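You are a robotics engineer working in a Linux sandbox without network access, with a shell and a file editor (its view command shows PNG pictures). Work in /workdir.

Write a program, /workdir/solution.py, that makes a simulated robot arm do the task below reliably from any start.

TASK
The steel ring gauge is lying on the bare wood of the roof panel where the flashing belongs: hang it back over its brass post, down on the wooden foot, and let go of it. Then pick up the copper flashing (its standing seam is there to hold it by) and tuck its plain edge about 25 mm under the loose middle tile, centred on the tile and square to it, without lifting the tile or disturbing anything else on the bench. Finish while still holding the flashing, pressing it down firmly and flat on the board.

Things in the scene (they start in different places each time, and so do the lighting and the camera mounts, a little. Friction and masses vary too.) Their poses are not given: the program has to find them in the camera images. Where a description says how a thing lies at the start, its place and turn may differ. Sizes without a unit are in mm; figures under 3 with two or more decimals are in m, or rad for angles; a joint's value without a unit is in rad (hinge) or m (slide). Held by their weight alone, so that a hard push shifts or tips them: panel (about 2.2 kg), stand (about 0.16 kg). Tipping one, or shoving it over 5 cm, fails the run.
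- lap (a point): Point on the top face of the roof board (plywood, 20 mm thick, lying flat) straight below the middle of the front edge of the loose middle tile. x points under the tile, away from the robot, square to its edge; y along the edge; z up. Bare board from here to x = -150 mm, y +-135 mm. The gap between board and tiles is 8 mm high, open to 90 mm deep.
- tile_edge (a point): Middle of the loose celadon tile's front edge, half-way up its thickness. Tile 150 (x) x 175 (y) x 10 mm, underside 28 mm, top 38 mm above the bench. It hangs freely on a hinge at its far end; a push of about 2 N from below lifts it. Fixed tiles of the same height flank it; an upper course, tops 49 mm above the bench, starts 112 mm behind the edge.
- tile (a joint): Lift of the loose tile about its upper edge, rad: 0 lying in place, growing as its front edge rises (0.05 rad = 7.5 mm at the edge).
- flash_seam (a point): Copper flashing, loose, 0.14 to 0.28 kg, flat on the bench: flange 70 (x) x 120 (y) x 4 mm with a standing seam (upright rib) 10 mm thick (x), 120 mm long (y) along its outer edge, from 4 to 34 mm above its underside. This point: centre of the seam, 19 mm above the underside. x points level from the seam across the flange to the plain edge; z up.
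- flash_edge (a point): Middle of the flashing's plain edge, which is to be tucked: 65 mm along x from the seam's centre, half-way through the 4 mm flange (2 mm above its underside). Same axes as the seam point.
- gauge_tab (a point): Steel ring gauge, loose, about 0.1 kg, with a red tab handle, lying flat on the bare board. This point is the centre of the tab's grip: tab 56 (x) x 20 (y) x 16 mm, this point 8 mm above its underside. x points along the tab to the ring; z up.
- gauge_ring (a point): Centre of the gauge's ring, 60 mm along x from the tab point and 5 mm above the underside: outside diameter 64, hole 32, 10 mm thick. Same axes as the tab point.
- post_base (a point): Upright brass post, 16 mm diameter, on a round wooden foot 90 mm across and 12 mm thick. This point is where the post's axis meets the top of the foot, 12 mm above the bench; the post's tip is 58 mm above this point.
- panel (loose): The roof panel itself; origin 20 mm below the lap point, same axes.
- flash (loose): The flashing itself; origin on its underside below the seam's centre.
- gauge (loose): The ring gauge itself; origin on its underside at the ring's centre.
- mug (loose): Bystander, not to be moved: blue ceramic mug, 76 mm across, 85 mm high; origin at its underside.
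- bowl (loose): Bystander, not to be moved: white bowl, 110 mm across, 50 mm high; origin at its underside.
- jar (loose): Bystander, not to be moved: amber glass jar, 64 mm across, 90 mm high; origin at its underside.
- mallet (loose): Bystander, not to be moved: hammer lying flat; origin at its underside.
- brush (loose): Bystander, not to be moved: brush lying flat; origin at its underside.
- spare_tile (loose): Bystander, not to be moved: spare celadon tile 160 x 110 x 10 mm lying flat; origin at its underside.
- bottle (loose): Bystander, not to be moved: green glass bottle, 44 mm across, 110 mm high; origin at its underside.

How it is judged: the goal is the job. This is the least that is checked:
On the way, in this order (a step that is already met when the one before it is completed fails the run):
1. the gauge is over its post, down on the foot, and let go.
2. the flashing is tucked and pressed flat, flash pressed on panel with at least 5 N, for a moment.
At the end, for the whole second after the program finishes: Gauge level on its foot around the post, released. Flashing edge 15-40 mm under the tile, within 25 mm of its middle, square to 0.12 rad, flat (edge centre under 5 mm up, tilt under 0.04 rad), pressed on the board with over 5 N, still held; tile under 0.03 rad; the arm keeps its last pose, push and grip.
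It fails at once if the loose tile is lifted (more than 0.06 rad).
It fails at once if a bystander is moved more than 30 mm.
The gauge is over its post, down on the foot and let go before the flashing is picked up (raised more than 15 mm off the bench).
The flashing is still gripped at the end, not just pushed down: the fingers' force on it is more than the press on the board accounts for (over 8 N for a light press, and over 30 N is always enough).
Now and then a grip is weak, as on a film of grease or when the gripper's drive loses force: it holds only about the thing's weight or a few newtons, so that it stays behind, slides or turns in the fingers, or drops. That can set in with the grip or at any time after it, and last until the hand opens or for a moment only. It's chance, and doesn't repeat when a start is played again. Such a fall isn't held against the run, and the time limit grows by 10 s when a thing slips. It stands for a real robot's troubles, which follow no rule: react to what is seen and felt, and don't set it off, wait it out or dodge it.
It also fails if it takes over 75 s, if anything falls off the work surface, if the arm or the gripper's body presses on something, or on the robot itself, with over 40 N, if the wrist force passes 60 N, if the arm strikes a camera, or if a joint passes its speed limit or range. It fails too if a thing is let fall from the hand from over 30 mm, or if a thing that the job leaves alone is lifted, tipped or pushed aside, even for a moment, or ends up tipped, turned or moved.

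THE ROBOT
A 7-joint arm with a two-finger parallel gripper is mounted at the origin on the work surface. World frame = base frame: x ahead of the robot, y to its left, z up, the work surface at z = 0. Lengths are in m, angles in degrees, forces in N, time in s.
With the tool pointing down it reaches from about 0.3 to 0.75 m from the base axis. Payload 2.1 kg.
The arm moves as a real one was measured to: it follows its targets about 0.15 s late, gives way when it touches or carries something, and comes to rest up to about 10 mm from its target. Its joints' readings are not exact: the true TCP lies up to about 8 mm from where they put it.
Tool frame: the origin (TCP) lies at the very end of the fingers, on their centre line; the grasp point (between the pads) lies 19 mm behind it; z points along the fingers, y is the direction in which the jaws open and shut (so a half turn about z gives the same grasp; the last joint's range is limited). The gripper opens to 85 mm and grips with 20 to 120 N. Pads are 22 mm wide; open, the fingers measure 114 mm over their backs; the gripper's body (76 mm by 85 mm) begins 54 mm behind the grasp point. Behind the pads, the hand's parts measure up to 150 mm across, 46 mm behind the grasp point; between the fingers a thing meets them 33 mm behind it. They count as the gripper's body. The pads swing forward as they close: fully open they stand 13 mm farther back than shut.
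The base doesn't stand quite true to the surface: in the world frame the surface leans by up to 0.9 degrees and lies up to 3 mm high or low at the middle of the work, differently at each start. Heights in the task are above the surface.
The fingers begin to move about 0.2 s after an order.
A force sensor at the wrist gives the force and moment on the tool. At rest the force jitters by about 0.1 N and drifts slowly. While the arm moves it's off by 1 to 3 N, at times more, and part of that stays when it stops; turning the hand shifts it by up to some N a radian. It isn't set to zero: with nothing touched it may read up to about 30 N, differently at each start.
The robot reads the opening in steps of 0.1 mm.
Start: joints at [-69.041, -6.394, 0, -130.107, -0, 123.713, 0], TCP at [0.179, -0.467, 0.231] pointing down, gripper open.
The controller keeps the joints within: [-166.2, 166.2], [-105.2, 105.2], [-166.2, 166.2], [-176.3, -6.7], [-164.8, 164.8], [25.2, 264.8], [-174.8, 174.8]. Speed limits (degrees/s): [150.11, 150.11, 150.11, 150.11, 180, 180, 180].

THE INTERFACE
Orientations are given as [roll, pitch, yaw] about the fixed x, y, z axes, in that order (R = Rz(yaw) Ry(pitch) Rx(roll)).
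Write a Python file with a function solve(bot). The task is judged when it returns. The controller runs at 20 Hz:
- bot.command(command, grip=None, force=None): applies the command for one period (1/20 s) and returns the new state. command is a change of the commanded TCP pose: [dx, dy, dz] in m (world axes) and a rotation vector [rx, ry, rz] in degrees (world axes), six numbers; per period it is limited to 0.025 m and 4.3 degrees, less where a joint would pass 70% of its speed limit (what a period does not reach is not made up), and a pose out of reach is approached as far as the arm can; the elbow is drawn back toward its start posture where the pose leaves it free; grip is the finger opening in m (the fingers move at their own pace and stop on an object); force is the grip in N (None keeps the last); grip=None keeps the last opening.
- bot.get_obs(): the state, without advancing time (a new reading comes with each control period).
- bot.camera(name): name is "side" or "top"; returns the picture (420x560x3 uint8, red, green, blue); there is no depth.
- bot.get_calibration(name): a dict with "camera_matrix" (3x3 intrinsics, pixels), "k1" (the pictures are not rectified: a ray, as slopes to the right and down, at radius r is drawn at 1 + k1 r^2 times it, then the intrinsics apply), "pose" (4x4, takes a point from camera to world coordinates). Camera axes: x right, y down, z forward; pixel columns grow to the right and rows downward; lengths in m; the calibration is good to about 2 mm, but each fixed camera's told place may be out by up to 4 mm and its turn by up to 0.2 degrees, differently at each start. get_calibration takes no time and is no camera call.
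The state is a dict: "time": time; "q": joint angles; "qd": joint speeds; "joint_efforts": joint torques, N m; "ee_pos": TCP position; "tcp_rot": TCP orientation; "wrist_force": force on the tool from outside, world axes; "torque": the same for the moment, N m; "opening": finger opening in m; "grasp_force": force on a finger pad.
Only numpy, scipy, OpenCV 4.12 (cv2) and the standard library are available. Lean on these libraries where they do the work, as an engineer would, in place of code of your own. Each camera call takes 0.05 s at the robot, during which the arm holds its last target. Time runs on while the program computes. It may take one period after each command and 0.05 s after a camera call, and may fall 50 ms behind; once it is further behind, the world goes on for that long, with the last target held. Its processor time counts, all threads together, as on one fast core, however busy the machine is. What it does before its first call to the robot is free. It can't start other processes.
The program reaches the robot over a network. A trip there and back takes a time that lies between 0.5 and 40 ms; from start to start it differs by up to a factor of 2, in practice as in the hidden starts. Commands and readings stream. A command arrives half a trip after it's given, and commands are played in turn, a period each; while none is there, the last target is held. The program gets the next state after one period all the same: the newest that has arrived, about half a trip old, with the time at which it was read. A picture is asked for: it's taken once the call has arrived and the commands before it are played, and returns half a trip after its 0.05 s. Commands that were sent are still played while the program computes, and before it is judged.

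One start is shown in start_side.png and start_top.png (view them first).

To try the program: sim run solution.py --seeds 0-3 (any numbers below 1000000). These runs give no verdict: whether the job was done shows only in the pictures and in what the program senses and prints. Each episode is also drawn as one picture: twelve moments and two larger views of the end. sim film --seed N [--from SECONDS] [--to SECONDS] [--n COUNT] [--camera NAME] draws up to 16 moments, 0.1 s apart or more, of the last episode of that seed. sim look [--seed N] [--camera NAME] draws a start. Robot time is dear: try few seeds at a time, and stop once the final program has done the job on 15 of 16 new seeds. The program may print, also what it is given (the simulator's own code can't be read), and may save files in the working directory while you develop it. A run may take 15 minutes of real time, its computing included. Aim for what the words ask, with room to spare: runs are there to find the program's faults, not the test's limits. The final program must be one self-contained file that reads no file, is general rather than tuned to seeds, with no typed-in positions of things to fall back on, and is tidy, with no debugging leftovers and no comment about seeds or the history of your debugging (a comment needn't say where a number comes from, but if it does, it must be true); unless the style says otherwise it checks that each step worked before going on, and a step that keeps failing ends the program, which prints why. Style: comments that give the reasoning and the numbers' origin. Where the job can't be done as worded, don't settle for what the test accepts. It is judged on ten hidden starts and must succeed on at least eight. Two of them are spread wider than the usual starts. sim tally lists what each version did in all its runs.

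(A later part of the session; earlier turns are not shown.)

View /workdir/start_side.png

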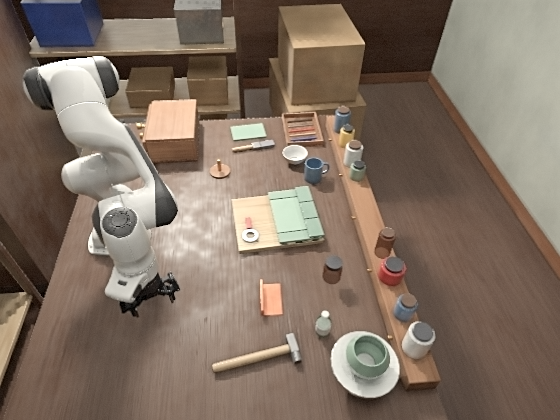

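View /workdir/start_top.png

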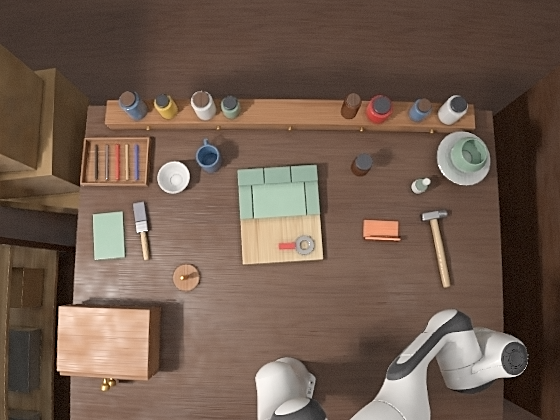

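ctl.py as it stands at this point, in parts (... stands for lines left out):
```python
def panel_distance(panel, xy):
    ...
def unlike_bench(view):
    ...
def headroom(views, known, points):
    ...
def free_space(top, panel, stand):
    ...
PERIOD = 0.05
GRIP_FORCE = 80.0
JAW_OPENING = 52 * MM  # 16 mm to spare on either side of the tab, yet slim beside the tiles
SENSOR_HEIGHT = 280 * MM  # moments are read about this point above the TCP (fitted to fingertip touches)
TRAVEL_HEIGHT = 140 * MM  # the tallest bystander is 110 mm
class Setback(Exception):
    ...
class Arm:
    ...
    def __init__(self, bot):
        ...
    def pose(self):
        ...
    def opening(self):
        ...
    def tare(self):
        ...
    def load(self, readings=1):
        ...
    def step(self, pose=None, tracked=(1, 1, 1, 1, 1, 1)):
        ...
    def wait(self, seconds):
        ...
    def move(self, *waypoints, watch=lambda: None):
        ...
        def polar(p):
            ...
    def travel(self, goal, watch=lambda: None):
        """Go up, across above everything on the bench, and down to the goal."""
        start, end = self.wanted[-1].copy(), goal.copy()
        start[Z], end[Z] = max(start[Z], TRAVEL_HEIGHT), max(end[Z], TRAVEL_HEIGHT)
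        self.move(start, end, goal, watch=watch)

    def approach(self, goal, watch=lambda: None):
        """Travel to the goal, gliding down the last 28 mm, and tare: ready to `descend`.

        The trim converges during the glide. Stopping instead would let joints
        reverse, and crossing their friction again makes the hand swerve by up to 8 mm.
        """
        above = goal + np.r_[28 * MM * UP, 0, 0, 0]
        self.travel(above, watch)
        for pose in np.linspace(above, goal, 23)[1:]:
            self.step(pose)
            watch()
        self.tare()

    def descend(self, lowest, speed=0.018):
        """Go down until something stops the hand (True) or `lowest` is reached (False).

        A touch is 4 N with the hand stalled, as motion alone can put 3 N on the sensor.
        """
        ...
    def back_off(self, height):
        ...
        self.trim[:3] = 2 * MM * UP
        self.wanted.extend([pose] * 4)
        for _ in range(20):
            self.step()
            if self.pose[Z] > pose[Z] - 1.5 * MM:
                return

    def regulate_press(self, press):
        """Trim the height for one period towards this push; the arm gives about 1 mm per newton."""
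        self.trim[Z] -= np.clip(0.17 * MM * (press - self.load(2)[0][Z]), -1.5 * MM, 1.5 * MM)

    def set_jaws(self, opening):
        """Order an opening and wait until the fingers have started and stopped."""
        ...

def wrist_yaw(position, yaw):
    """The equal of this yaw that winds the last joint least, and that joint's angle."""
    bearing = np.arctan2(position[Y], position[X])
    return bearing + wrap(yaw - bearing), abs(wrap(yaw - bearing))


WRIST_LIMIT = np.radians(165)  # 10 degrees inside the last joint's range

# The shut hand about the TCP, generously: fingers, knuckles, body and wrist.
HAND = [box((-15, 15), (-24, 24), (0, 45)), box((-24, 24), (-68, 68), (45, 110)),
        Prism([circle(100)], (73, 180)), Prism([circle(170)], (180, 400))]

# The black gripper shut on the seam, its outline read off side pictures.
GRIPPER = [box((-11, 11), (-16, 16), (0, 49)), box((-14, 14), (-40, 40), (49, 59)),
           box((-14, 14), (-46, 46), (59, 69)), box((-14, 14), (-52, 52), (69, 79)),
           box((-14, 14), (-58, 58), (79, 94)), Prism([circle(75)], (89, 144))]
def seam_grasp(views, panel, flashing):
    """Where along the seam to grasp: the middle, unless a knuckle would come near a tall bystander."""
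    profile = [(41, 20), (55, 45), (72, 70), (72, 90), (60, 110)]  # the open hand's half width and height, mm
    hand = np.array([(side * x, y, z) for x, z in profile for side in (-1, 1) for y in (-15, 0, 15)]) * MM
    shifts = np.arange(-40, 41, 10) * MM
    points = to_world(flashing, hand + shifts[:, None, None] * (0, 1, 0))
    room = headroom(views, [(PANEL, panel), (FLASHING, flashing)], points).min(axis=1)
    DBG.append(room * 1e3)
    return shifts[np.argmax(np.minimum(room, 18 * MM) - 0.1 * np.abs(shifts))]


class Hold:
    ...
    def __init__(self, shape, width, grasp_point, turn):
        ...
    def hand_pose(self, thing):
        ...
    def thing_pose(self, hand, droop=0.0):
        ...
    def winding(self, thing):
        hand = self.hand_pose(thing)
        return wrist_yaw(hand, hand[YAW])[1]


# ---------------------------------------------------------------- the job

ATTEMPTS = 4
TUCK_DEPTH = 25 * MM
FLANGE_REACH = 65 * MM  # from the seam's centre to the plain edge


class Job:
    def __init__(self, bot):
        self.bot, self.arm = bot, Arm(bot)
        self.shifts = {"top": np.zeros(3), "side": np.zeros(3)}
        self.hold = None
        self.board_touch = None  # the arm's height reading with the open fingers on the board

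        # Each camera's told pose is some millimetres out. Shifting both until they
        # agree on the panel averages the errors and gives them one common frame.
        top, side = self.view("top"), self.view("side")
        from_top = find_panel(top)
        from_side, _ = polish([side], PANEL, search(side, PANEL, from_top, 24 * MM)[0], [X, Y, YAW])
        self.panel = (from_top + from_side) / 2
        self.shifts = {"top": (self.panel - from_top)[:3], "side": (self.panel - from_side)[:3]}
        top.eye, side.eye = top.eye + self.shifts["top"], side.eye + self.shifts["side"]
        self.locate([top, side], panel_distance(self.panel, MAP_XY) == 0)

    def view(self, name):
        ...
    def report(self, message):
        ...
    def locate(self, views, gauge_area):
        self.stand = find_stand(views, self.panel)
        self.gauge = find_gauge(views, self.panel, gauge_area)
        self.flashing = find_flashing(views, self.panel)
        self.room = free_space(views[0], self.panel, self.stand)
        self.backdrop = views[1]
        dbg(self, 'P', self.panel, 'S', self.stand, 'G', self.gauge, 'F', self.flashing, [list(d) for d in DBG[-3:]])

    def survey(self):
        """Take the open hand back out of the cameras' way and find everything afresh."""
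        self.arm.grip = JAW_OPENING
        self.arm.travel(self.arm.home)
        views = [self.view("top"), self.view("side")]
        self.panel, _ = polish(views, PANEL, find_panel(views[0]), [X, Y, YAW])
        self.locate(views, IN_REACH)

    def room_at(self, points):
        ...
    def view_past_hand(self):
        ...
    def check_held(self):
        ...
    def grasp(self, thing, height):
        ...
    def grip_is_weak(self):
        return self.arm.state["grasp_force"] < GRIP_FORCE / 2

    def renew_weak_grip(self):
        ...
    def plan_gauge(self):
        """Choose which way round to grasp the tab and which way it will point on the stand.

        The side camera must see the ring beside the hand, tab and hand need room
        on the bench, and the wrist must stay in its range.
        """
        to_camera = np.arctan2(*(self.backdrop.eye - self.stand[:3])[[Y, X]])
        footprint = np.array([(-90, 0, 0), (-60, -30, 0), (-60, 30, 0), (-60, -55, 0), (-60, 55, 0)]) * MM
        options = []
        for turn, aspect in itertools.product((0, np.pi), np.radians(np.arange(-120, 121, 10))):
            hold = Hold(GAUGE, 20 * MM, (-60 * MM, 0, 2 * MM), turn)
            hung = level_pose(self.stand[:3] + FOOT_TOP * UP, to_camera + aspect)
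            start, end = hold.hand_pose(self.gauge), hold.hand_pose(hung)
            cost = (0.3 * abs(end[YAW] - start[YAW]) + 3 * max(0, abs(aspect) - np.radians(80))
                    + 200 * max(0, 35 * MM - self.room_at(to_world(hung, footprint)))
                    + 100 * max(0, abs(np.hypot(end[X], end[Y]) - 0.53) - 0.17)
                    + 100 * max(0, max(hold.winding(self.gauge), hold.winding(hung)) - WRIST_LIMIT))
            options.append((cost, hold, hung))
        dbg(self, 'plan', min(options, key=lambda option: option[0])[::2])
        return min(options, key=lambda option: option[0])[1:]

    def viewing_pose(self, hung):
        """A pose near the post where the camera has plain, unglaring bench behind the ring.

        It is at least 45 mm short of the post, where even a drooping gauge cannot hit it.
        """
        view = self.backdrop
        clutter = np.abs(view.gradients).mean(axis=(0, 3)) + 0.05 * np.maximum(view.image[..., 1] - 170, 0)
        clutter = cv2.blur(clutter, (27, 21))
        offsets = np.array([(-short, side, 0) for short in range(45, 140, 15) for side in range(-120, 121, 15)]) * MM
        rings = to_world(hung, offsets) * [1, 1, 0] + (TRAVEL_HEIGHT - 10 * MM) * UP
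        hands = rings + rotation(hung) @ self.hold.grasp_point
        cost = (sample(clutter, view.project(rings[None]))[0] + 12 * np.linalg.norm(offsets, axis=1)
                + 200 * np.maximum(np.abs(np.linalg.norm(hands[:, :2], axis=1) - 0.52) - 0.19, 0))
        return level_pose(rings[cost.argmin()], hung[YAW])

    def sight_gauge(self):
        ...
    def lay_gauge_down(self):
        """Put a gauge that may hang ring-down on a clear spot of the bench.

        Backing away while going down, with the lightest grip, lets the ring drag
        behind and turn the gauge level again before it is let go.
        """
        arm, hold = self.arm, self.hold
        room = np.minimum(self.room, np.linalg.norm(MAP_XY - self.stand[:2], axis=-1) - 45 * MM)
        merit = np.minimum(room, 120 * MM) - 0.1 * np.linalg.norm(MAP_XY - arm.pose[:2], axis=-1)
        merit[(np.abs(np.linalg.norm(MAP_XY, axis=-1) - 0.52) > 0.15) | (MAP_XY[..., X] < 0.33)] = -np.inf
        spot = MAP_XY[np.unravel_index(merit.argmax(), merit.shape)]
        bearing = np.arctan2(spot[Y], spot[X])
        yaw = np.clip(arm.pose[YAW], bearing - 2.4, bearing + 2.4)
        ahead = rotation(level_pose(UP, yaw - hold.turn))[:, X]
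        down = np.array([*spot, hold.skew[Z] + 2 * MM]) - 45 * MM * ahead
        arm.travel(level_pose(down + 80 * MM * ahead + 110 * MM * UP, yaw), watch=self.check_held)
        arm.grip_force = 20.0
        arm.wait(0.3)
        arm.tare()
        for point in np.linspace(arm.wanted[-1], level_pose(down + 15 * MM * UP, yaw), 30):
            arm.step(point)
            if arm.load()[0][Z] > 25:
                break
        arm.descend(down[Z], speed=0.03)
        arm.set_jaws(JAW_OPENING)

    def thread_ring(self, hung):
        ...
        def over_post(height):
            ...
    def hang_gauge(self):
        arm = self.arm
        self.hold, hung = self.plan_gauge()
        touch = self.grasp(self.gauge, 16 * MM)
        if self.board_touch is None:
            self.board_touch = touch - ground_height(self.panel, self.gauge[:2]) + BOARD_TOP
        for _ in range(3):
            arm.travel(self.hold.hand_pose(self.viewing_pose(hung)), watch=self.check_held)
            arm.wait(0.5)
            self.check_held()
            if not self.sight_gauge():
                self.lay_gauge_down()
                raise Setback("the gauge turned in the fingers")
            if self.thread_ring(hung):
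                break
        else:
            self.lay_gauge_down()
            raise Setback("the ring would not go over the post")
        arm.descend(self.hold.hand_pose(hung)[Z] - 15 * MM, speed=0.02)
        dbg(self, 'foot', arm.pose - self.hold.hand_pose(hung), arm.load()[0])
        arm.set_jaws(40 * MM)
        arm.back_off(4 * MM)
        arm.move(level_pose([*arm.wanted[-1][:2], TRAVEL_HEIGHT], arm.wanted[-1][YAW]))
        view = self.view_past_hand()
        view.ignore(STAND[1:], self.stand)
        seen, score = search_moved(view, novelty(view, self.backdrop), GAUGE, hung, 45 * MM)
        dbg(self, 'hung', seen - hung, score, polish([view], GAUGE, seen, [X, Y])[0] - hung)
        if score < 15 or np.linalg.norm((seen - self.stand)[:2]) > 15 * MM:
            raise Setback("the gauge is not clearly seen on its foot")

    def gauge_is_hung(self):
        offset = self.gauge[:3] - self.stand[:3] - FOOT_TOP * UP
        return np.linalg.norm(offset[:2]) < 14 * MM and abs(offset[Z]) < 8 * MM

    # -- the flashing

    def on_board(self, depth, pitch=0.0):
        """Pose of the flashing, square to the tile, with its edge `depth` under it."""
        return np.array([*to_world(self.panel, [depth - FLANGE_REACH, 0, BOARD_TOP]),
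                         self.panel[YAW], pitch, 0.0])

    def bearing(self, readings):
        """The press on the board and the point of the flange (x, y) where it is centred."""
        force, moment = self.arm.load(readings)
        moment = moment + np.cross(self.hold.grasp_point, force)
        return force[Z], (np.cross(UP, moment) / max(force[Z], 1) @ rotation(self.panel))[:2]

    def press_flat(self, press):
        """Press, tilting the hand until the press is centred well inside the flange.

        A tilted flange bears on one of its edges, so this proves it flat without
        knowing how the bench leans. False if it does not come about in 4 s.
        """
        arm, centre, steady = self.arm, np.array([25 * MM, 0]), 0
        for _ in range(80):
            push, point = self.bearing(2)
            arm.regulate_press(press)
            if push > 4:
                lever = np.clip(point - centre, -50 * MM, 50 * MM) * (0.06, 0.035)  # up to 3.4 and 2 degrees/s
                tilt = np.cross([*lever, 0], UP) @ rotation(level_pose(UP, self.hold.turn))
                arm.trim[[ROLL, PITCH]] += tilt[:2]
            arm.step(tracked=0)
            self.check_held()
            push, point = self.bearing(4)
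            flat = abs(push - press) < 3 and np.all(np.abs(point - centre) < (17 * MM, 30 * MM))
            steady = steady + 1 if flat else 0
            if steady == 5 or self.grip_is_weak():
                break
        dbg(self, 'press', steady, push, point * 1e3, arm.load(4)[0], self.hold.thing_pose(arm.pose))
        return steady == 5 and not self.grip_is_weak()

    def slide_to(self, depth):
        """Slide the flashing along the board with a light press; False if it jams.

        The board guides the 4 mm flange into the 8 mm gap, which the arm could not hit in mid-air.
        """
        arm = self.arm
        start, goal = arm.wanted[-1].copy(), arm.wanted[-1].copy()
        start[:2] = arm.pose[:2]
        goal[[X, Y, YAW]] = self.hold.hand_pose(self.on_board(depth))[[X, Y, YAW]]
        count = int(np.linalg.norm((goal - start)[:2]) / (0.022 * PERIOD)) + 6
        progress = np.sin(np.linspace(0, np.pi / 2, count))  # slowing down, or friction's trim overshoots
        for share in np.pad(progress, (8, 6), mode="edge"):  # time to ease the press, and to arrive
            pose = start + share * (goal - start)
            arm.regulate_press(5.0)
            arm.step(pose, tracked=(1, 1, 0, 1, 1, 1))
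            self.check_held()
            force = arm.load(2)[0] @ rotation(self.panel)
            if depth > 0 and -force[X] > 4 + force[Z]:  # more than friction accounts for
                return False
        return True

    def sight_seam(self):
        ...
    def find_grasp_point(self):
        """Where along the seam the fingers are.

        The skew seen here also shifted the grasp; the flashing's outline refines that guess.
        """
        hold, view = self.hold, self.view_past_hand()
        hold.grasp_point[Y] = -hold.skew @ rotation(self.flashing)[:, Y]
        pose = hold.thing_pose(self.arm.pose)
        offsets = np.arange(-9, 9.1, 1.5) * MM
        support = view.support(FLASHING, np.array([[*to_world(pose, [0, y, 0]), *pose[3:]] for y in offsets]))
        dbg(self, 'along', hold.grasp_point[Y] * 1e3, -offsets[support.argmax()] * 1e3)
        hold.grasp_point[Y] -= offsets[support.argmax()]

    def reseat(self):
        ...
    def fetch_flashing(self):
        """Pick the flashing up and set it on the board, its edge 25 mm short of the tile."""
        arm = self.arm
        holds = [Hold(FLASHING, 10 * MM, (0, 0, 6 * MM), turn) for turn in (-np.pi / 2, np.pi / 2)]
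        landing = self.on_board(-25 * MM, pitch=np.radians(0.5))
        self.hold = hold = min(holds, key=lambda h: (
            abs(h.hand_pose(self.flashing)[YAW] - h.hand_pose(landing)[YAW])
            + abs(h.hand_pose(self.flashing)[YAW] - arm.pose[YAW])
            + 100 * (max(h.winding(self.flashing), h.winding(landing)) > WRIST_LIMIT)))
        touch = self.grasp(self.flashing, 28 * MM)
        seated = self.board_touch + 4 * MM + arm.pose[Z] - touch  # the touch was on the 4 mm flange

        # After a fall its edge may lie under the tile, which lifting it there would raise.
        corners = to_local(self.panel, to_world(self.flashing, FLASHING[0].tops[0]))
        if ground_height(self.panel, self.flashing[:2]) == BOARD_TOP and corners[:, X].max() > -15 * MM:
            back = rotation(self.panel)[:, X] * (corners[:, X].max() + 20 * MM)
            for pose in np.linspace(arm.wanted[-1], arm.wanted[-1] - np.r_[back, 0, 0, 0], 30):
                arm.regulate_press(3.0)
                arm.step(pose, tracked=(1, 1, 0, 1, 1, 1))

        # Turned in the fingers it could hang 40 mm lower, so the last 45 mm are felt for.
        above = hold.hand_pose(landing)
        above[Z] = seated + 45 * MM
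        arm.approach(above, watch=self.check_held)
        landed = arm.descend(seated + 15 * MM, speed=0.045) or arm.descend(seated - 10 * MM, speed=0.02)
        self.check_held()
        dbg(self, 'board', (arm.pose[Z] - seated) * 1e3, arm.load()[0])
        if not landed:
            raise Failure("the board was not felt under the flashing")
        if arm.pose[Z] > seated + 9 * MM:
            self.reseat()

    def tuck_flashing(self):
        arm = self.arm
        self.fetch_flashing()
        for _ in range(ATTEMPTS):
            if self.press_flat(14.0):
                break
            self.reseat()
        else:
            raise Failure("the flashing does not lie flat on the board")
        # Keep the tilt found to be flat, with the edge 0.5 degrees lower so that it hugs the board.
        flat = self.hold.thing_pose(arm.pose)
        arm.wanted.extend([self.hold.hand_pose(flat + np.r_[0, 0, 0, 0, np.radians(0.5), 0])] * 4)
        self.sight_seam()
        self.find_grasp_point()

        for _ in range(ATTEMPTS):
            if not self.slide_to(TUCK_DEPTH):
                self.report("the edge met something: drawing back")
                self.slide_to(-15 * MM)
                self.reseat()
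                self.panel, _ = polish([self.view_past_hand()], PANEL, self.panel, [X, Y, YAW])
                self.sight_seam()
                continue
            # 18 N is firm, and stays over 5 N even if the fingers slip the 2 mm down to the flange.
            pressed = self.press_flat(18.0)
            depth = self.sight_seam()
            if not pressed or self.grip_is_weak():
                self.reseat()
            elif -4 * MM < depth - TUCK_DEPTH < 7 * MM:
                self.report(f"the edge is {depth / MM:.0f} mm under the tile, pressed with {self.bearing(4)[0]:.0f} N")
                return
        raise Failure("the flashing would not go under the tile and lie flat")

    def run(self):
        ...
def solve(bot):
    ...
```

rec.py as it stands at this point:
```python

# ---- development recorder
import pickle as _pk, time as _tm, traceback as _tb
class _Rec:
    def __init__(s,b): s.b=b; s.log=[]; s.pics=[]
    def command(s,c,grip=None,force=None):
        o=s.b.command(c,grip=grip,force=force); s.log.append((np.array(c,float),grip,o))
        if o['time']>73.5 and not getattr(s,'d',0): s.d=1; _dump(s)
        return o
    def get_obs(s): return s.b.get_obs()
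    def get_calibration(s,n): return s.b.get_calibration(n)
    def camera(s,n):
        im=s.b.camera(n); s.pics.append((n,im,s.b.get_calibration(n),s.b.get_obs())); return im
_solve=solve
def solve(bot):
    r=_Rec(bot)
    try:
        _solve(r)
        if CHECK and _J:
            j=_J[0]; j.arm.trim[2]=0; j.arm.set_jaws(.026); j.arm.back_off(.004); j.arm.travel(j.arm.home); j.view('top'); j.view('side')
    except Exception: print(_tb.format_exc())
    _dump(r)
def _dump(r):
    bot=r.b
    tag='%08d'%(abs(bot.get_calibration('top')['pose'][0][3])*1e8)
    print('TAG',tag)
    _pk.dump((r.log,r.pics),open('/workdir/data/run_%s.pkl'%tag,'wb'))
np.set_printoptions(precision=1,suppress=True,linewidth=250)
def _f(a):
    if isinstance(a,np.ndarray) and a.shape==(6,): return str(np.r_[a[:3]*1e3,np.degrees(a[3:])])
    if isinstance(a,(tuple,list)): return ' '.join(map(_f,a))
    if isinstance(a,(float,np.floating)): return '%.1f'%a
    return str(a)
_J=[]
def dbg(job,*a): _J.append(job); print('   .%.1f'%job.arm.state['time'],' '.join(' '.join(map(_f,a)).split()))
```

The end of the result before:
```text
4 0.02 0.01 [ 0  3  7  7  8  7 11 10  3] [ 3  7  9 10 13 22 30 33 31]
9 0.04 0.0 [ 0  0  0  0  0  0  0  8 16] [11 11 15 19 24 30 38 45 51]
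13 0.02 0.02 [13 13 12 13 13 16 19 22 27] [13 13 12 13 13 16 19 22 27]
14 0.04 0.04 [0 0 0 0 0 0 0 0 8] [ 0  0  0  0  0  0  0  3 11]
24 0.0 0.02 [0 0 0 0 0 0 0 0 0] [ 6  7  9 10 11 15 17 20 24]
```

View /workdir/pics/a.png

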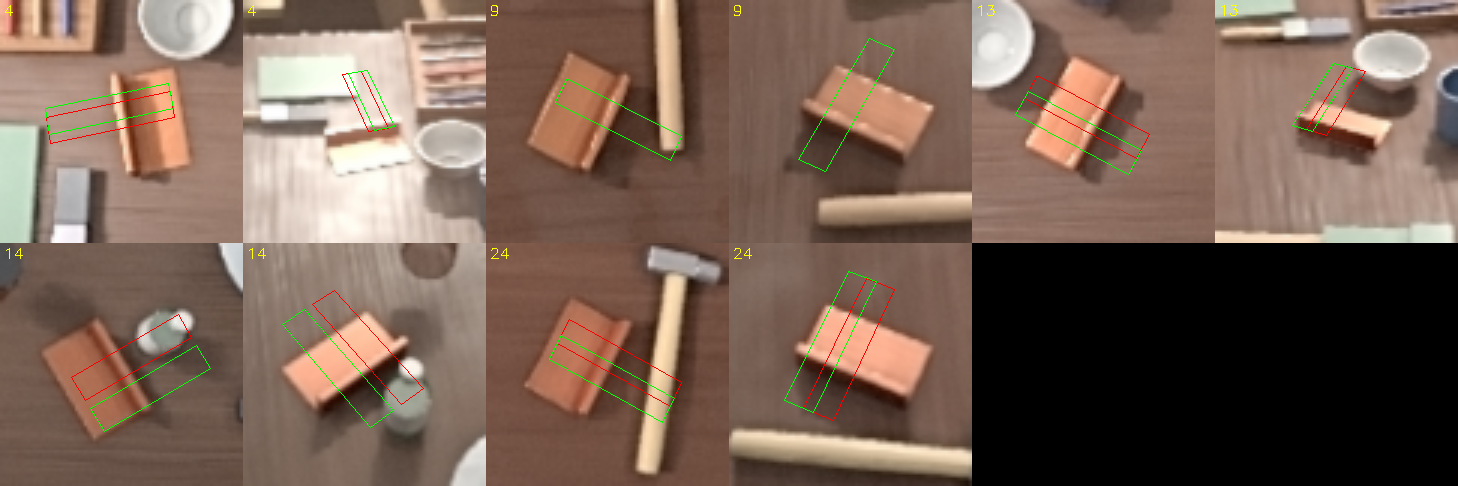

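```bash
cd /workdir; python3 - <<'E'
def cut(a,b,new):
    global s
    i=s.index(a); j=s.index(b,i); s=s[:i]+new+s[j:]
def rep(a,b):
    global s
    assert a in s,a
    s=s.replace(a,b)
s=open('ctl.py').read()
rep("    DBG.append(room * 1e3)\n","")
rep("np.minimum(room, 18 * MM)","np.minimum(room, 14 * MM)")
rep("        self.backdrop = views[1]\n","        self.seam_shift = seam_grasp(views, self.panel, self.flashing)\n        self.backdrop = views[1]\n")
rep("(0, 0, 6 * MM), turn)","(0, self.seam_shift, 6 * MM), turn)")
rep("hold.grasp_point[Y] = -hold.skew @","hold.grasp_point[Y] -= hold.skew @")
rep("np.array([25 * MM, 0]), 0","np.array([25 * MM, self.hold.grasp_point[Y] / 2]), 0")
rep("(17 * MM, 30 * MM)","(17 * MM, 25 * MM)")
rep("seated + 45 * MM\n","seated + 45 * MM + abs(self.seam_shift)\n")
rep("could hang 40 mm lower, so the last 45 mm are felt for.","could hang 40 mm lower, more if held off centre: feel the way down.")
rep("0.17 * MM * (press","0.11 * MM * (press")
rep("GRIP_FORCE / 2","0.7 * GRIP_FORCE")
rep("self.press_flat(14.0)","self.press_flat()"); rep("self.press_flat(18.0)","self.press_flat()")
rep("def press_flat(self, press)","def press_flat(self)"); rep("arm.regulate_press(press)","arm.regulate_press(PRESS)"); rep("abs(push - press) < 3","abs(push - PRESS) < 3")
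rep("            # 18 N is firm, and stays over 5 N even if the fingers slip the 2 mm down to the flange.\n","")
rep("TUCK_DEPTH = 25 * MM\n","TUCK_DEPTH = 25 * MM\nPRESS = 16.0  # firm, and still over 5 N should the fingers slip the 2 mm down to the flange\n")
rep('''        self.locate([top, side], panel_distance(self.panel, MAP_XY) == 0)
''','''        self.locate([top, side], panel_distance(self.panel, MAP_XY) == 0)
        self.gauge[Z] = BOARD_TOP  # better known than the cameras can measure it
''')
rep('''        if self.board_touch is None:''','''        self.hold.skew[Z] += 2 * MM  # the ring, 60 mm out from the pads, sags about this much
        if self.board_touch is None:''')
rep('''        self.move(start, end, goal, watch=watch)''','''        # Repeated waypoints tighten the corners, so that the hand is high before it goes sideways.
        self.move(*[start] * 4, *[end] * 4, goal, watch=watch)''')
rep('''        for pose in np.linspace(above, goal, 23)[1:]:
            self.step(pose)
            watch()
''','''        self.tare()
        for pose in np.linspace(above, goal, 23)[1:]:
            self.step(pose)
            watch()
            if self.load(2)[0][Z] > 8:  # met something early, which `descend` will report
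                return
''')
rep('''    def regulate_press''','''    def rebase(self):
        """Make the present pose the wanted one, without changing the target that is sent."""
        self.trim += self.wanted[-1] - self.pose
        self.wanted.extend([self.pose] * 4)

    def regulate_press''')
rep('''        self.arm.travel(self.arm.home)
''','''        aside = self.arm.home.copy()
        aside[YAW] += np.clip(self.arm.pose[YAW] - aside[YAW], -2.5, 2.5)  # unwinding more would only cost time
        self.arm.travel(aside)
''')
rep('''        start, goal = arm.wanted[-1].copy(), arm.wanted[-1].copy()
        start[:2] = arm.pose[:2]
        goal[[X, Y, YAW]] = self.hold.hand_pose(self.on_board(depth))[[X, Y, YAW]]
''','''        arm.rebase()
        start, goal = arm.pose, self.hold.hand_pose(self.on_board(depth, tilt))
        goal[Z] = start[Z]
''')
rep("def slide_to(self, depth)","def slide_to(self, depth, tilt)")
rep("slide_to(TUCK_DEPTH)","slide_to(TUCK_DEPTH, tilt)"); rep("slide_to(-15 * MM)","slide_to(-15 * MM, tilt)")
rep("def on_board(self, depth, pitch=0.0)","def on_board(self, depth, tilt)"); rep(",\n                         self.panel[YAW], pitch, 0.0])",", self.panel[YAW], *tilt])")
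rep("pitch=np.radians(0.5))","EDGE_DOWN)")
cut("        # Keep the tilt found","        self.sight_seam()","        tilt = self.hold.thing_pose(arm.pose)[[PITCH, ROLL]] + EDGE_DOWN\n")
rep("FLANGE_REACH = ","EDGE_DOWN = np.radians([0.5, 0.0])  # pitch and roll from flat that make the plain edge hug the board\nFLANGE_REACH = ")
rep('''

WRIST_LIMIT''','''

def overreach(position):
    """How far a place is outside the easy part of the reach: 0.35 to 0.7 m out, within 48 degrees of ahead."""
    radius, bearing = np.hypot(position[..., X], position[..., Y]), np.arctan2(position[..., Y], position[..., X])
    return np.abs(radius - np.clip(radius, 0.35, 0.7)) + radius * np.maximum(np.abs(bearing) - np.radians(48), 0)


WRIST_LIMIT''')
rep("100 * max(0, abs(np.hypot(end[X], end[Y]) - 0.53) - 0.17)","100 * overreach(end)")
rep('''        cost = (sample(clutter, view.project(rings[None]))[0] + 12 * np.linalg.norm(offsets, axis=1)
                + 200 * np.maximum(np.abs(np.linalg.norm(hands[:, :2], axis=1) - 0.52) - 0.19, 0))
''','''        cost = (sample(clutter, view.project(rings[None]))[0] + 20 * np.linalg.norm(offsets, axis=1)
                + 200 * overreach(hands))
''')
rep("merit[(np.abs(np.linalg.norm(MAP_XY, axis=-1) - 0.52) > 0.15) | (MAP_XY[..., X] < 0.33)] = -np.inf","merit[~ndimage.binary_erosion(overreach(MAP_XY) == 0, iterations=10)] = -np.inf")
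open('ctl.py','w').write(s)
s=open('rec.py').read()
rep("        o=s.b.command(","""        f=FAULT.get('%08d'%(s.b.get_calibration('top')['pose'][0][3]*1e8)); o=s.log[-1][2] if s.log else None
        if f and o and f[0]!='bias':
            if abs(o['opening']-f[0])<.003 and o['ee_pos'][2]>.125 or getattr(s,'n',0): s.n=getattr(s,'n',0)+1
            if f[1]<getattr(s,'n',0)<=f[1]+f[2]: grip=f[3]
        if f and f[0]=='bias' and _J and len(s.pics)==3 and not getattr(s,'n',0): s.n=1
        o=s.b.command(""")
s+='''
FAULT={}
_sg=Job.sight_gauge
def _sg2(j):
    r=_sg(j); f=FAULT.get('%08d'%(j.bot.get_calibration('top')['pose'][0][3]*1e8))
    if f and f[0]=='bias': j.hold.skew+=f[1]
    return r
Job.sight_gauge=_sg2
'''
open('rec.py','w').write(s)
E
cat > mk.py <<'E'
import pickle,sys
F=eval(sys.argv[1]) if len(sys.argv)>1 else {}
F={'%08d'%(pickle.load(open(f'data/s{k}.pkl','rb'))['top'][1]['pose'][0][3]*1e8):v for k,v in F.items()}
open('dev.py','w').write(''.join(open(f).read() for f in('vis.py','ctl.py','rec.py'))+f'CHECK=0\nFAULT={F}\n')
E
python3 mk.py "{6:(.018,8,4,.0215),8:(.018,14,10,.03),12:('bias',(.006,.015,0)),13:(.0086,20,10,.03)}"; sim run dev.py --seeds 6,8,12,13,14 | cut -c1-230
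```

```text
seed 6: ran (50.71 s, 1.48 s of it while the program computed)
  peaks (forces smoothed over 0.04 s; joint_speed as a share of its limit): {'wrist_N': 19.27, 'joint_speed': 0.43}
  printed:
       .0.1 P [580.1 37.6 0. -4.5 0. 0. ] S [538.6 282.5 1.3 0. 0. 0. ] G [482.9 65.7 22.2 -92.7 0. 0. ] F [ 453.5 -180.9 0.3 -109.4 0. 0. ] 25.5 60.4 34.2 17.8 42.1 57.2 27.0 23.5 14.5
       .0.1 plan 0.0 [538.6 282.5 13.3 -93.3 0. 0. ]
       .6.1 touch [ 0.5 0.1 1.9 -0. 0. -0. ] [-4.5 -2.1 8.8]
       .7.0 closed [-0.6 -0.9 8.2 0.1 0.1 0.4] [-0.1 -0.1 -0.9] 17.8 79.6
      8.9 s  hanging the gauge: it slipped out of the fingers
       .13.1 P [580.2 37.6 0. -4.2 0. 0. ] S [542.1 285.8 0.1 0. 0. 0. ] G [ 420.4 288. 2.5 -157.9 0. 0. ] F [ 453.5 -180.9 0.4 -109.6 0. 0. ] 26.2 59.4 66.1 15.0 41.9 57.2 27.3 23.5 6.9
       .13.1 plan 0.0 [ 542.1 285.8 12.1 -153.5 0. 0. ]
       .19.9 touch [ 0.2 0.3 0.7 0.1 -0. 0. ] [-2.9 -2.2 8.2]
       .20.8 closed [-0.2 -1.2 7.2 -0. -0.3 0. ] [-0.1 -0.1 -0.8] 17.7 82.2
       .23.4 sight [-1.1 1.1 0. ] 74.4 71.4 20.3 15.1 18.3 16.7 13.1 mis 15.2 droop 4.6
       .28.5 foot [-0.1 -0.1 4.6 -0.1 -0. -0. ] [0.4 0.3 4.1]
       .30.4 hung [0. 6. 0. 0. 0. 0.] 66.2 [0.9 4.7 0. 0. 0. 0. ]
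     30.4 s  hanging the gauge: done
       .35.7 touch [-0. 0.1 1.1 -0. -0.1 0. ] [-3.2 1.5 10.8]
       .36.6 closed [ 0.3 0.8 7.5 -0.1 -0.6 0.4] [-0.1 -0.2 -1.4] 8.6 80.0
       .42.3 board -0.7 [-1.3 -0.1 4.9]
       .44.7 press 5 16.5 [19.6 -7.7] [-4.1 0.6 16.5] [497.7 43.5 19.7 -4.8 0.3 0.5]
       .44.7 seam 44.4 depth -20.9 skew [ 3. -4.5 7.2] y 4.0
       .44.8 along -4.3 9.0
       .49.3 press 5 17.5 [29. 4.8] [-4.3 -0.8 17.5] [541.3 40.7 19.8 -4.1 0.5 0.4]
       .49.4 seam 48.4 depth 26.0 skew [ 3. -4.5 7.1] y 0.2
     49.4 s  the edge is 26 mm under the tile, pressed with 17 N
     49.4 s  tucking the flashing: done
    TAG 38180659
seed 8: ran (52.23 s, 1.5 s of it while the program computed)
  peaks (forces smoothed over 0.04 s; joint_speed as a share of its limit): {'wrist_N': 18.74, 'joint_speed': 0.56}
  printed:
       .0.1 P [582.5 86.4 0. 9.8 0. 0. ] S [442.2 398.6 -0.4 0. 0. 0. ] G [495.6 151.2 20.7 90.3 0. 0. ] F [ 442.7 -402.9 1.4 -36.8 0. 0. ] 32.0 63.7 49.7 14.1 41.8 56.8 27.4 13.8 3.6
       .0.1 plan 1.0 [442.2 398.6 11.6 1.2 0. 0. ]
       .6.6 touch [ 0.6 -0.8 -1.3 -0.2 0.2 -0.1] [-4.6 -1.4 10.6]
       .7.5 closed [-0.2 -0.7 4.5 -0.1 -0.1 -0.4] [ 0.3 -0.1 -0.5] 18.0 77.3
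     10.1 s  hanging the gauge: it slipped out of the fingers
       .13.7 P [582.4 86.3 0. 9.8 0. 0. ] S [441.9 398.4 -0.5 0. 0. 0. ] G [387. 290.3 1. -0.3 0. 0. ] F [ 442.8 -402.6 1.3 -37. 0. 0. ] 32.0 63.9 73.6 18.7 41.7 55.8 30.2 16.5 5.6
       .13.7 plan 1.9 [441.9 398.4 11.5 -18.8 0. 0. ]
       .20.6 touch [ 0.2 0.2 -2.4 0.1 0.1 0. ] [-3.8 -4.5 10.9]
       .21.5 closed [ 0.7 -0.8 4.1 -0.3 0.6 -0.3] [ 0.1 -0. -1.3] 18.0 78.1
       .23.9 sight [-2.8 3.4 0. ] 79.8 75.1 33.8 10.3 8.6 4.8 -2.7 mis 23.1 droop 0.8
       .29.3 foot [ 0.3 0. -0. 0. 0.1 -0.1] [-1. -1.2 5.9]
       .31.3 hung [0. 0. 0. 0. 0. 0.] 53.9 [ 2.7 -0.3 0. 0. 0. 0. ]
     31.3 s  hanging the gauge: done
       .37.8 touch [ 0.4 -0.5 -0.8 -0. 0. -0.1] [-1.8 1.2 5.3]
       .38.7 closed [-0.4 1.5 4.9 -0. 0.1 -0.3] [-0.6 -0.3 3.4] 8.6 81.9
       .44.3 board 0.5 [-1.1 -0.2 5. ]
       .46.0 press 5 16.4 [ 8.5 -1.1] [-4.1 0.9 16.4] [496.8 70.5 19.3 9.4 -0.3 0.3]
       .46.1 seam 31.6 depth -26.4 skew [ 4.5 -0. 4.2] y -0.1
       .46.2 along -2.7 9.0
       .50.9 press 5 17.5 [28.7 4.1] [-4.2 -1. 17.5] [543.8 79.8 20. 9.6 0.1 0.3]
       .50.9 seam 29.8 depth 25.8 skew [ 4.5 -0. 4.3] y 0.2
     50.9 s  the edge is 26 mm under the tile, pressed with 17 N
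     50.9 s  tucking the flashing: done
    TAG 36784029
seed 12: ran (44.8 s, 0.94 s of it while the program computed)
  peaks (forces smoothed over 0.04 s; joint_speed as a share of its limit): {'wrist_N': 19.92, 'joint_speed': 0.55}
  printed:
       .0.1 P [543.9 -39.8 0. -10.6 0. 0. ] S [578.3 374.1 -1.3 0. 0. 0. ] G [464.3 61.1 18.1 86.2 0. 0. ] F [ 550.5 -314.2 1.2 48.3 0. 0. ] 29.0 62.6 38.1 20.4 51.8 43.6 14.6 45.4 12.5
       .0.1 plan 1.0 [578.3 374.1 10.7 -6.3 0. 0. ]
       .6.5 touch [ 0.3 -0.1 -0.6 0. 0.1 -0. ] [-4.8 0.4 9.7]
       .7.4 closed [ 0.1 -1.3 5.4 0.1 0.4 -0.6] [ 0.2 -0.1 -0.7] 17.8 79.4
       .10.9 sight [7.9 4.7 0. ] 56.5 53.3 21.9 11.7 8.5 1.1 1.5 mis 13.7 droop -0.4
       .14.4 blocked [ 1.6 1.7 0.1 0. -0.1 0.3] [-0.6 -0.4 4.7] [ -9.9 -11.3 0. ]
     14.4 s  the ring met the post's tip
       .16.9 sight [ -6.5 -18.4 0. ] 66.3 13.8 9.7 6.1 3.4 0.2 0.0 mis 26.3 droop 4.0
       .22.4 foot [ 0.6 0.9 -1.2 0. -0.2 0.1] [-0.7 -0.2 4.1]
       .24.4 hung [ 6. 15. 0. 0. 0. 0.] 54.1 [ 5.8 15.6 0. 0. 0. 0. ]
     24.4 s  hanging the gauge: done
       .30.2 touch [ 0.9 -0.4 2.2 0. -0.1 0.1] [-1. 0.3 4.9]
       .31.1 closed [-1.1 1. 7.6 -0. -0.2 -0. ] [-0.8 0. 3.5] 8.6 81.8
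       .36.3 board 1.1 [-1.1 0.2 4.2]
       .38.6 press 5 15.3 [ 8.7 -4.6] [-2.8 0.9 15.3] [462.3 -24. 16.4 -10.9 -1.4 0.7]
       .38.7 seam 38.4 depth -26.7 skew [ 7.5 -6. 4. ] y 5.0
       .38.7 along 9.6 7.5
       .43.4 press 5 17.2 [26.3 20.1] [-4.5 0.6 17.2] [505.2 -32.3 20.7 -10.5 -1.1 0.7]
       .43.5 seam 41.5 depth 25.5 skew [ 7.5 -6. 4.9] y 0.2
     43.5 s  the edge is 25 mm under the tile, pressed with 17 N
     43.5 s  tucking the flashing: done
    TAG 33456368
seed 13: ran (63.74 s, 3.72 s of it while the program computed)
  peaks (forces smoothed over 0.04 s; joint_speed as a share of its limit): {'wrist_N': 12.31, 'joint_speed': 0.57}
  printed:
       .0.1 P [513.5 -74.2 0. -8.2 0. 0. ] S [ 551. -408.6 -3.6 0. 0. 0. ] G [ 462.6 -118.5 18.9 4.5 0. 0. ] F [570.9 258.1 -1.4 61.8 0. 0. ] 26.7 60.2 36.7 15.7 57.5 35.1 17.3 49.8 10.0
       .0.1 plan 0.1 [ 551. -408.6 8.4 -18.9 0. 0. ]
       .6.0 touch [ 0.2 -0.1 -1.2 -0. 0. 0. ] [-4.3 4. 12.1]
       .6.9 closed [-0. -0.7 5.1 -0.4 0.5 0.5] [-0.1 0.1 -1.3] 17.8 79.5
       .9.7 sight [-3. -1.9 0. ] 179.9 164.2 136.4 87.1 42.6 21.0 9.8 mis 16.8 droop -0.3
       .14.9 foot [ 0.9 -0.8 1.1 -0. 0.3 0.1] [-1.1 0.8 6. ]
       .16.9 hung [0. 0. 0. 0. 0. 0.] 200.2 [ 0. -0. 0. 0. 0. 0.]
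     16.9 s  hanging the gauge: done
       .23.1 touch [-0.2 0.2 2.2 0. -0.1 0.1] [-1.5 -0.7 4.9]
       .24.0 closed [-0.7 -1.1 7.3 0. -0.2 0.3] [-0.1 0.1 0. ] 8.6 81.7
     26.9 s  tucking the flashing: it slipped out of the fingers
       .29.5 P [513.5 -74.2 0. -8.1 0. 0. ] S [512.3 511.9 -0.9 0. 0. 0. ] G [ 550.4 -410.2 9.6 -20.8 0. 0. ] F [ 454. -71.5 22.9 -181. 0. 0. ] 25.7 31.0 59.9 22.1 36.5 34.2 14.3 11.9 39.0
       .35.6 touch [-0.4 -0. -4.2 0. -0. 0. ] [-4.1 0.9 18.9]
       .36.6 closed [-0.1 -0.3 1.1 0.1 -0.3 0.5] [ 0.1 -0.1 0.1] 0.0 0.0
     37.3 s  tucking the flashing: the fingers closed to 0 mm, not on the handle
       .40.3 P [513.5 -74.2 0. -8.2 0. 0. ] S [512.5 511.2 -0.1 0. 0. 0. ] G [ 550.4 -410.2 9.7 -20.8 0. 0. ] F [ 454.4 -71.4 22.3 -181.8 0. 0. ] 25.6 31.1 60.0 22.2 38.0 34.3 15.1 12.6 37.0
       .46.5 touch [ 0.5 -0.1 -3.5 0. -0.1 0.1] [-2.1 0.7 7.3]
       .47.5 closed [-0.3 -0.7 2. 0.1 -0.4 0.5] [0.1 0.2 0. ] 0.0 0.0
     48.2 s  tucking the flashing: the fingers closed to 0 mm, not on the handle
       .51.1 P [513.4 -74.2 0. -8.1 0. 0. ] S [512.4 511.2 -0.2 0. 0. 0. ] G [ 550.4 -410.2 9.6 -20.8 0. 0. ] F [ 455.1 -71.5 22.1 -181.7 0. 0. ] 25.7 31.1 59.8 22.1 39.1 34.9 14.8 12.6 29.3
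       .57.1 touch [ 0.5 -0.1 -3.3 0. -0. 0. ] [-3.6 1.4 9.6]
       .58.1 closed [-0.6 -0.6 2.5 0.1 -0.4 0.5] [0. 0.2 0.3] 0.0 0.0
     58.8 s  tucking the flashing: the fingers closed to 0 mm, not on the handle
       .61.8 P [513.6 -74.3 0. -8.2 0. 0. ] S [589.2 531.3 -3.5 0. 0. 0. ] G [ 550.4 -410.2 9.6 -20.8 0. 0. ] F [ 455. -72.1 23.4 -181.8 0. 0. ] 22.6 25.6 59.7 22.1 37.5 34.4 16.6 13.4 31.3
    Stopped: tucking the flashing failed 4 times
    TAG 37534926
seed 14: ran (39.41 s, 0.81 s of it while the program computed)
  peaks (forces smoothed over 0.04 s; joint_speed as a share of its limit): {'wrist_N': 15.8, 'joint_speed': 0.56}
  printed:
       .0.1 P [540.4 52.4 0. 12.7 0. 0. ] S [360.6 323.2 -4. 0. 0. 0. ] G [452.7 94.2 18. 92. 0. 0. ] F [ 596.5 -390.2 3.3 120.9 0. 0. ] 32.5 60.6 36.1 17.2 53.4 37.0 12.7 47.0 12.3
       .0.1 plan 0.5 [360.6 323.2 8. -7. 0. 0. ]
       .6.6 touch [ 0.2 -0.1 -2.1 0. 0.1 -0. ] [-6. -0.6 9.8]
       .7.5 closed [ 0.6 -1.2 3.9 0.1 0.4 -0.6] [-0.3 0.2 -0.9] 17.8 79.0
       .10.8 sight [4.6 4.9 0. ] 73.5 68.6 29.9 17.3 18.1 11.2 6.8 mis 12.7 droop 1.8
       .16.2 foot [ 1.1 1.1 -1.1 0. -0.2 0.2] [-1. -1.4 7.4]
       .18.3 hung [0. 3. 0. 0. 0. 0.] 75.6 [1.5 1.8 0. 0. 0. 0. ]
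     18.3 s  hanging the gauge: done
       .25.0 touch [ 0.5 -0.2 -1.1 -0. -0. -0. ] [-0.3 0.3 4.2]
       .25.9 closed [-1. 1.5 4.2 -0. 0. -0.1] [ 0.1 -0.4 -0.8] 8.6 80.7
       .32.5 board 0.1 [-1.3 0.4 5.1]
       .33.6 press 5 16.4 [ 8.4 43.3] [-2.9 0.1 16.4] [457.8 33.1 17.9 12.7 -1.4 -1. ]
       .33.6 seam 54.7 depth -26.9 skew [ 7.5 -1.5 1.3] y 2.5
       .33.7 along 45.7 7.5
       .38.0 press 5 15.1 [26.3 34.6] [-0.6 -0.8 15.1] [500.8 44.1 21. 11.7 -0.9 -0.5]
       .38.1 seam 52.5 depth 25.4 skew [ 7.5 -1.5 1.9] y 0.7
     38.1 s  the edge is 25 mm under the tile, pressed with 15 N
     38.1 s  tucking the flashing: done
    TAG 34961164
seed 6 drawn, picture: /workdir/pics/film_55_6.png
seed 8 drawn, picture: /workdir/pics/film_55_8.png
seed 12 drawn, picture: /workdir/pics/film_55_12.png
seed 13 drawn, picture: /workdir/pics/film_55_13.png
seed 14 drawn, picture: /workdir/pics/film_55_14.png
5 run
```

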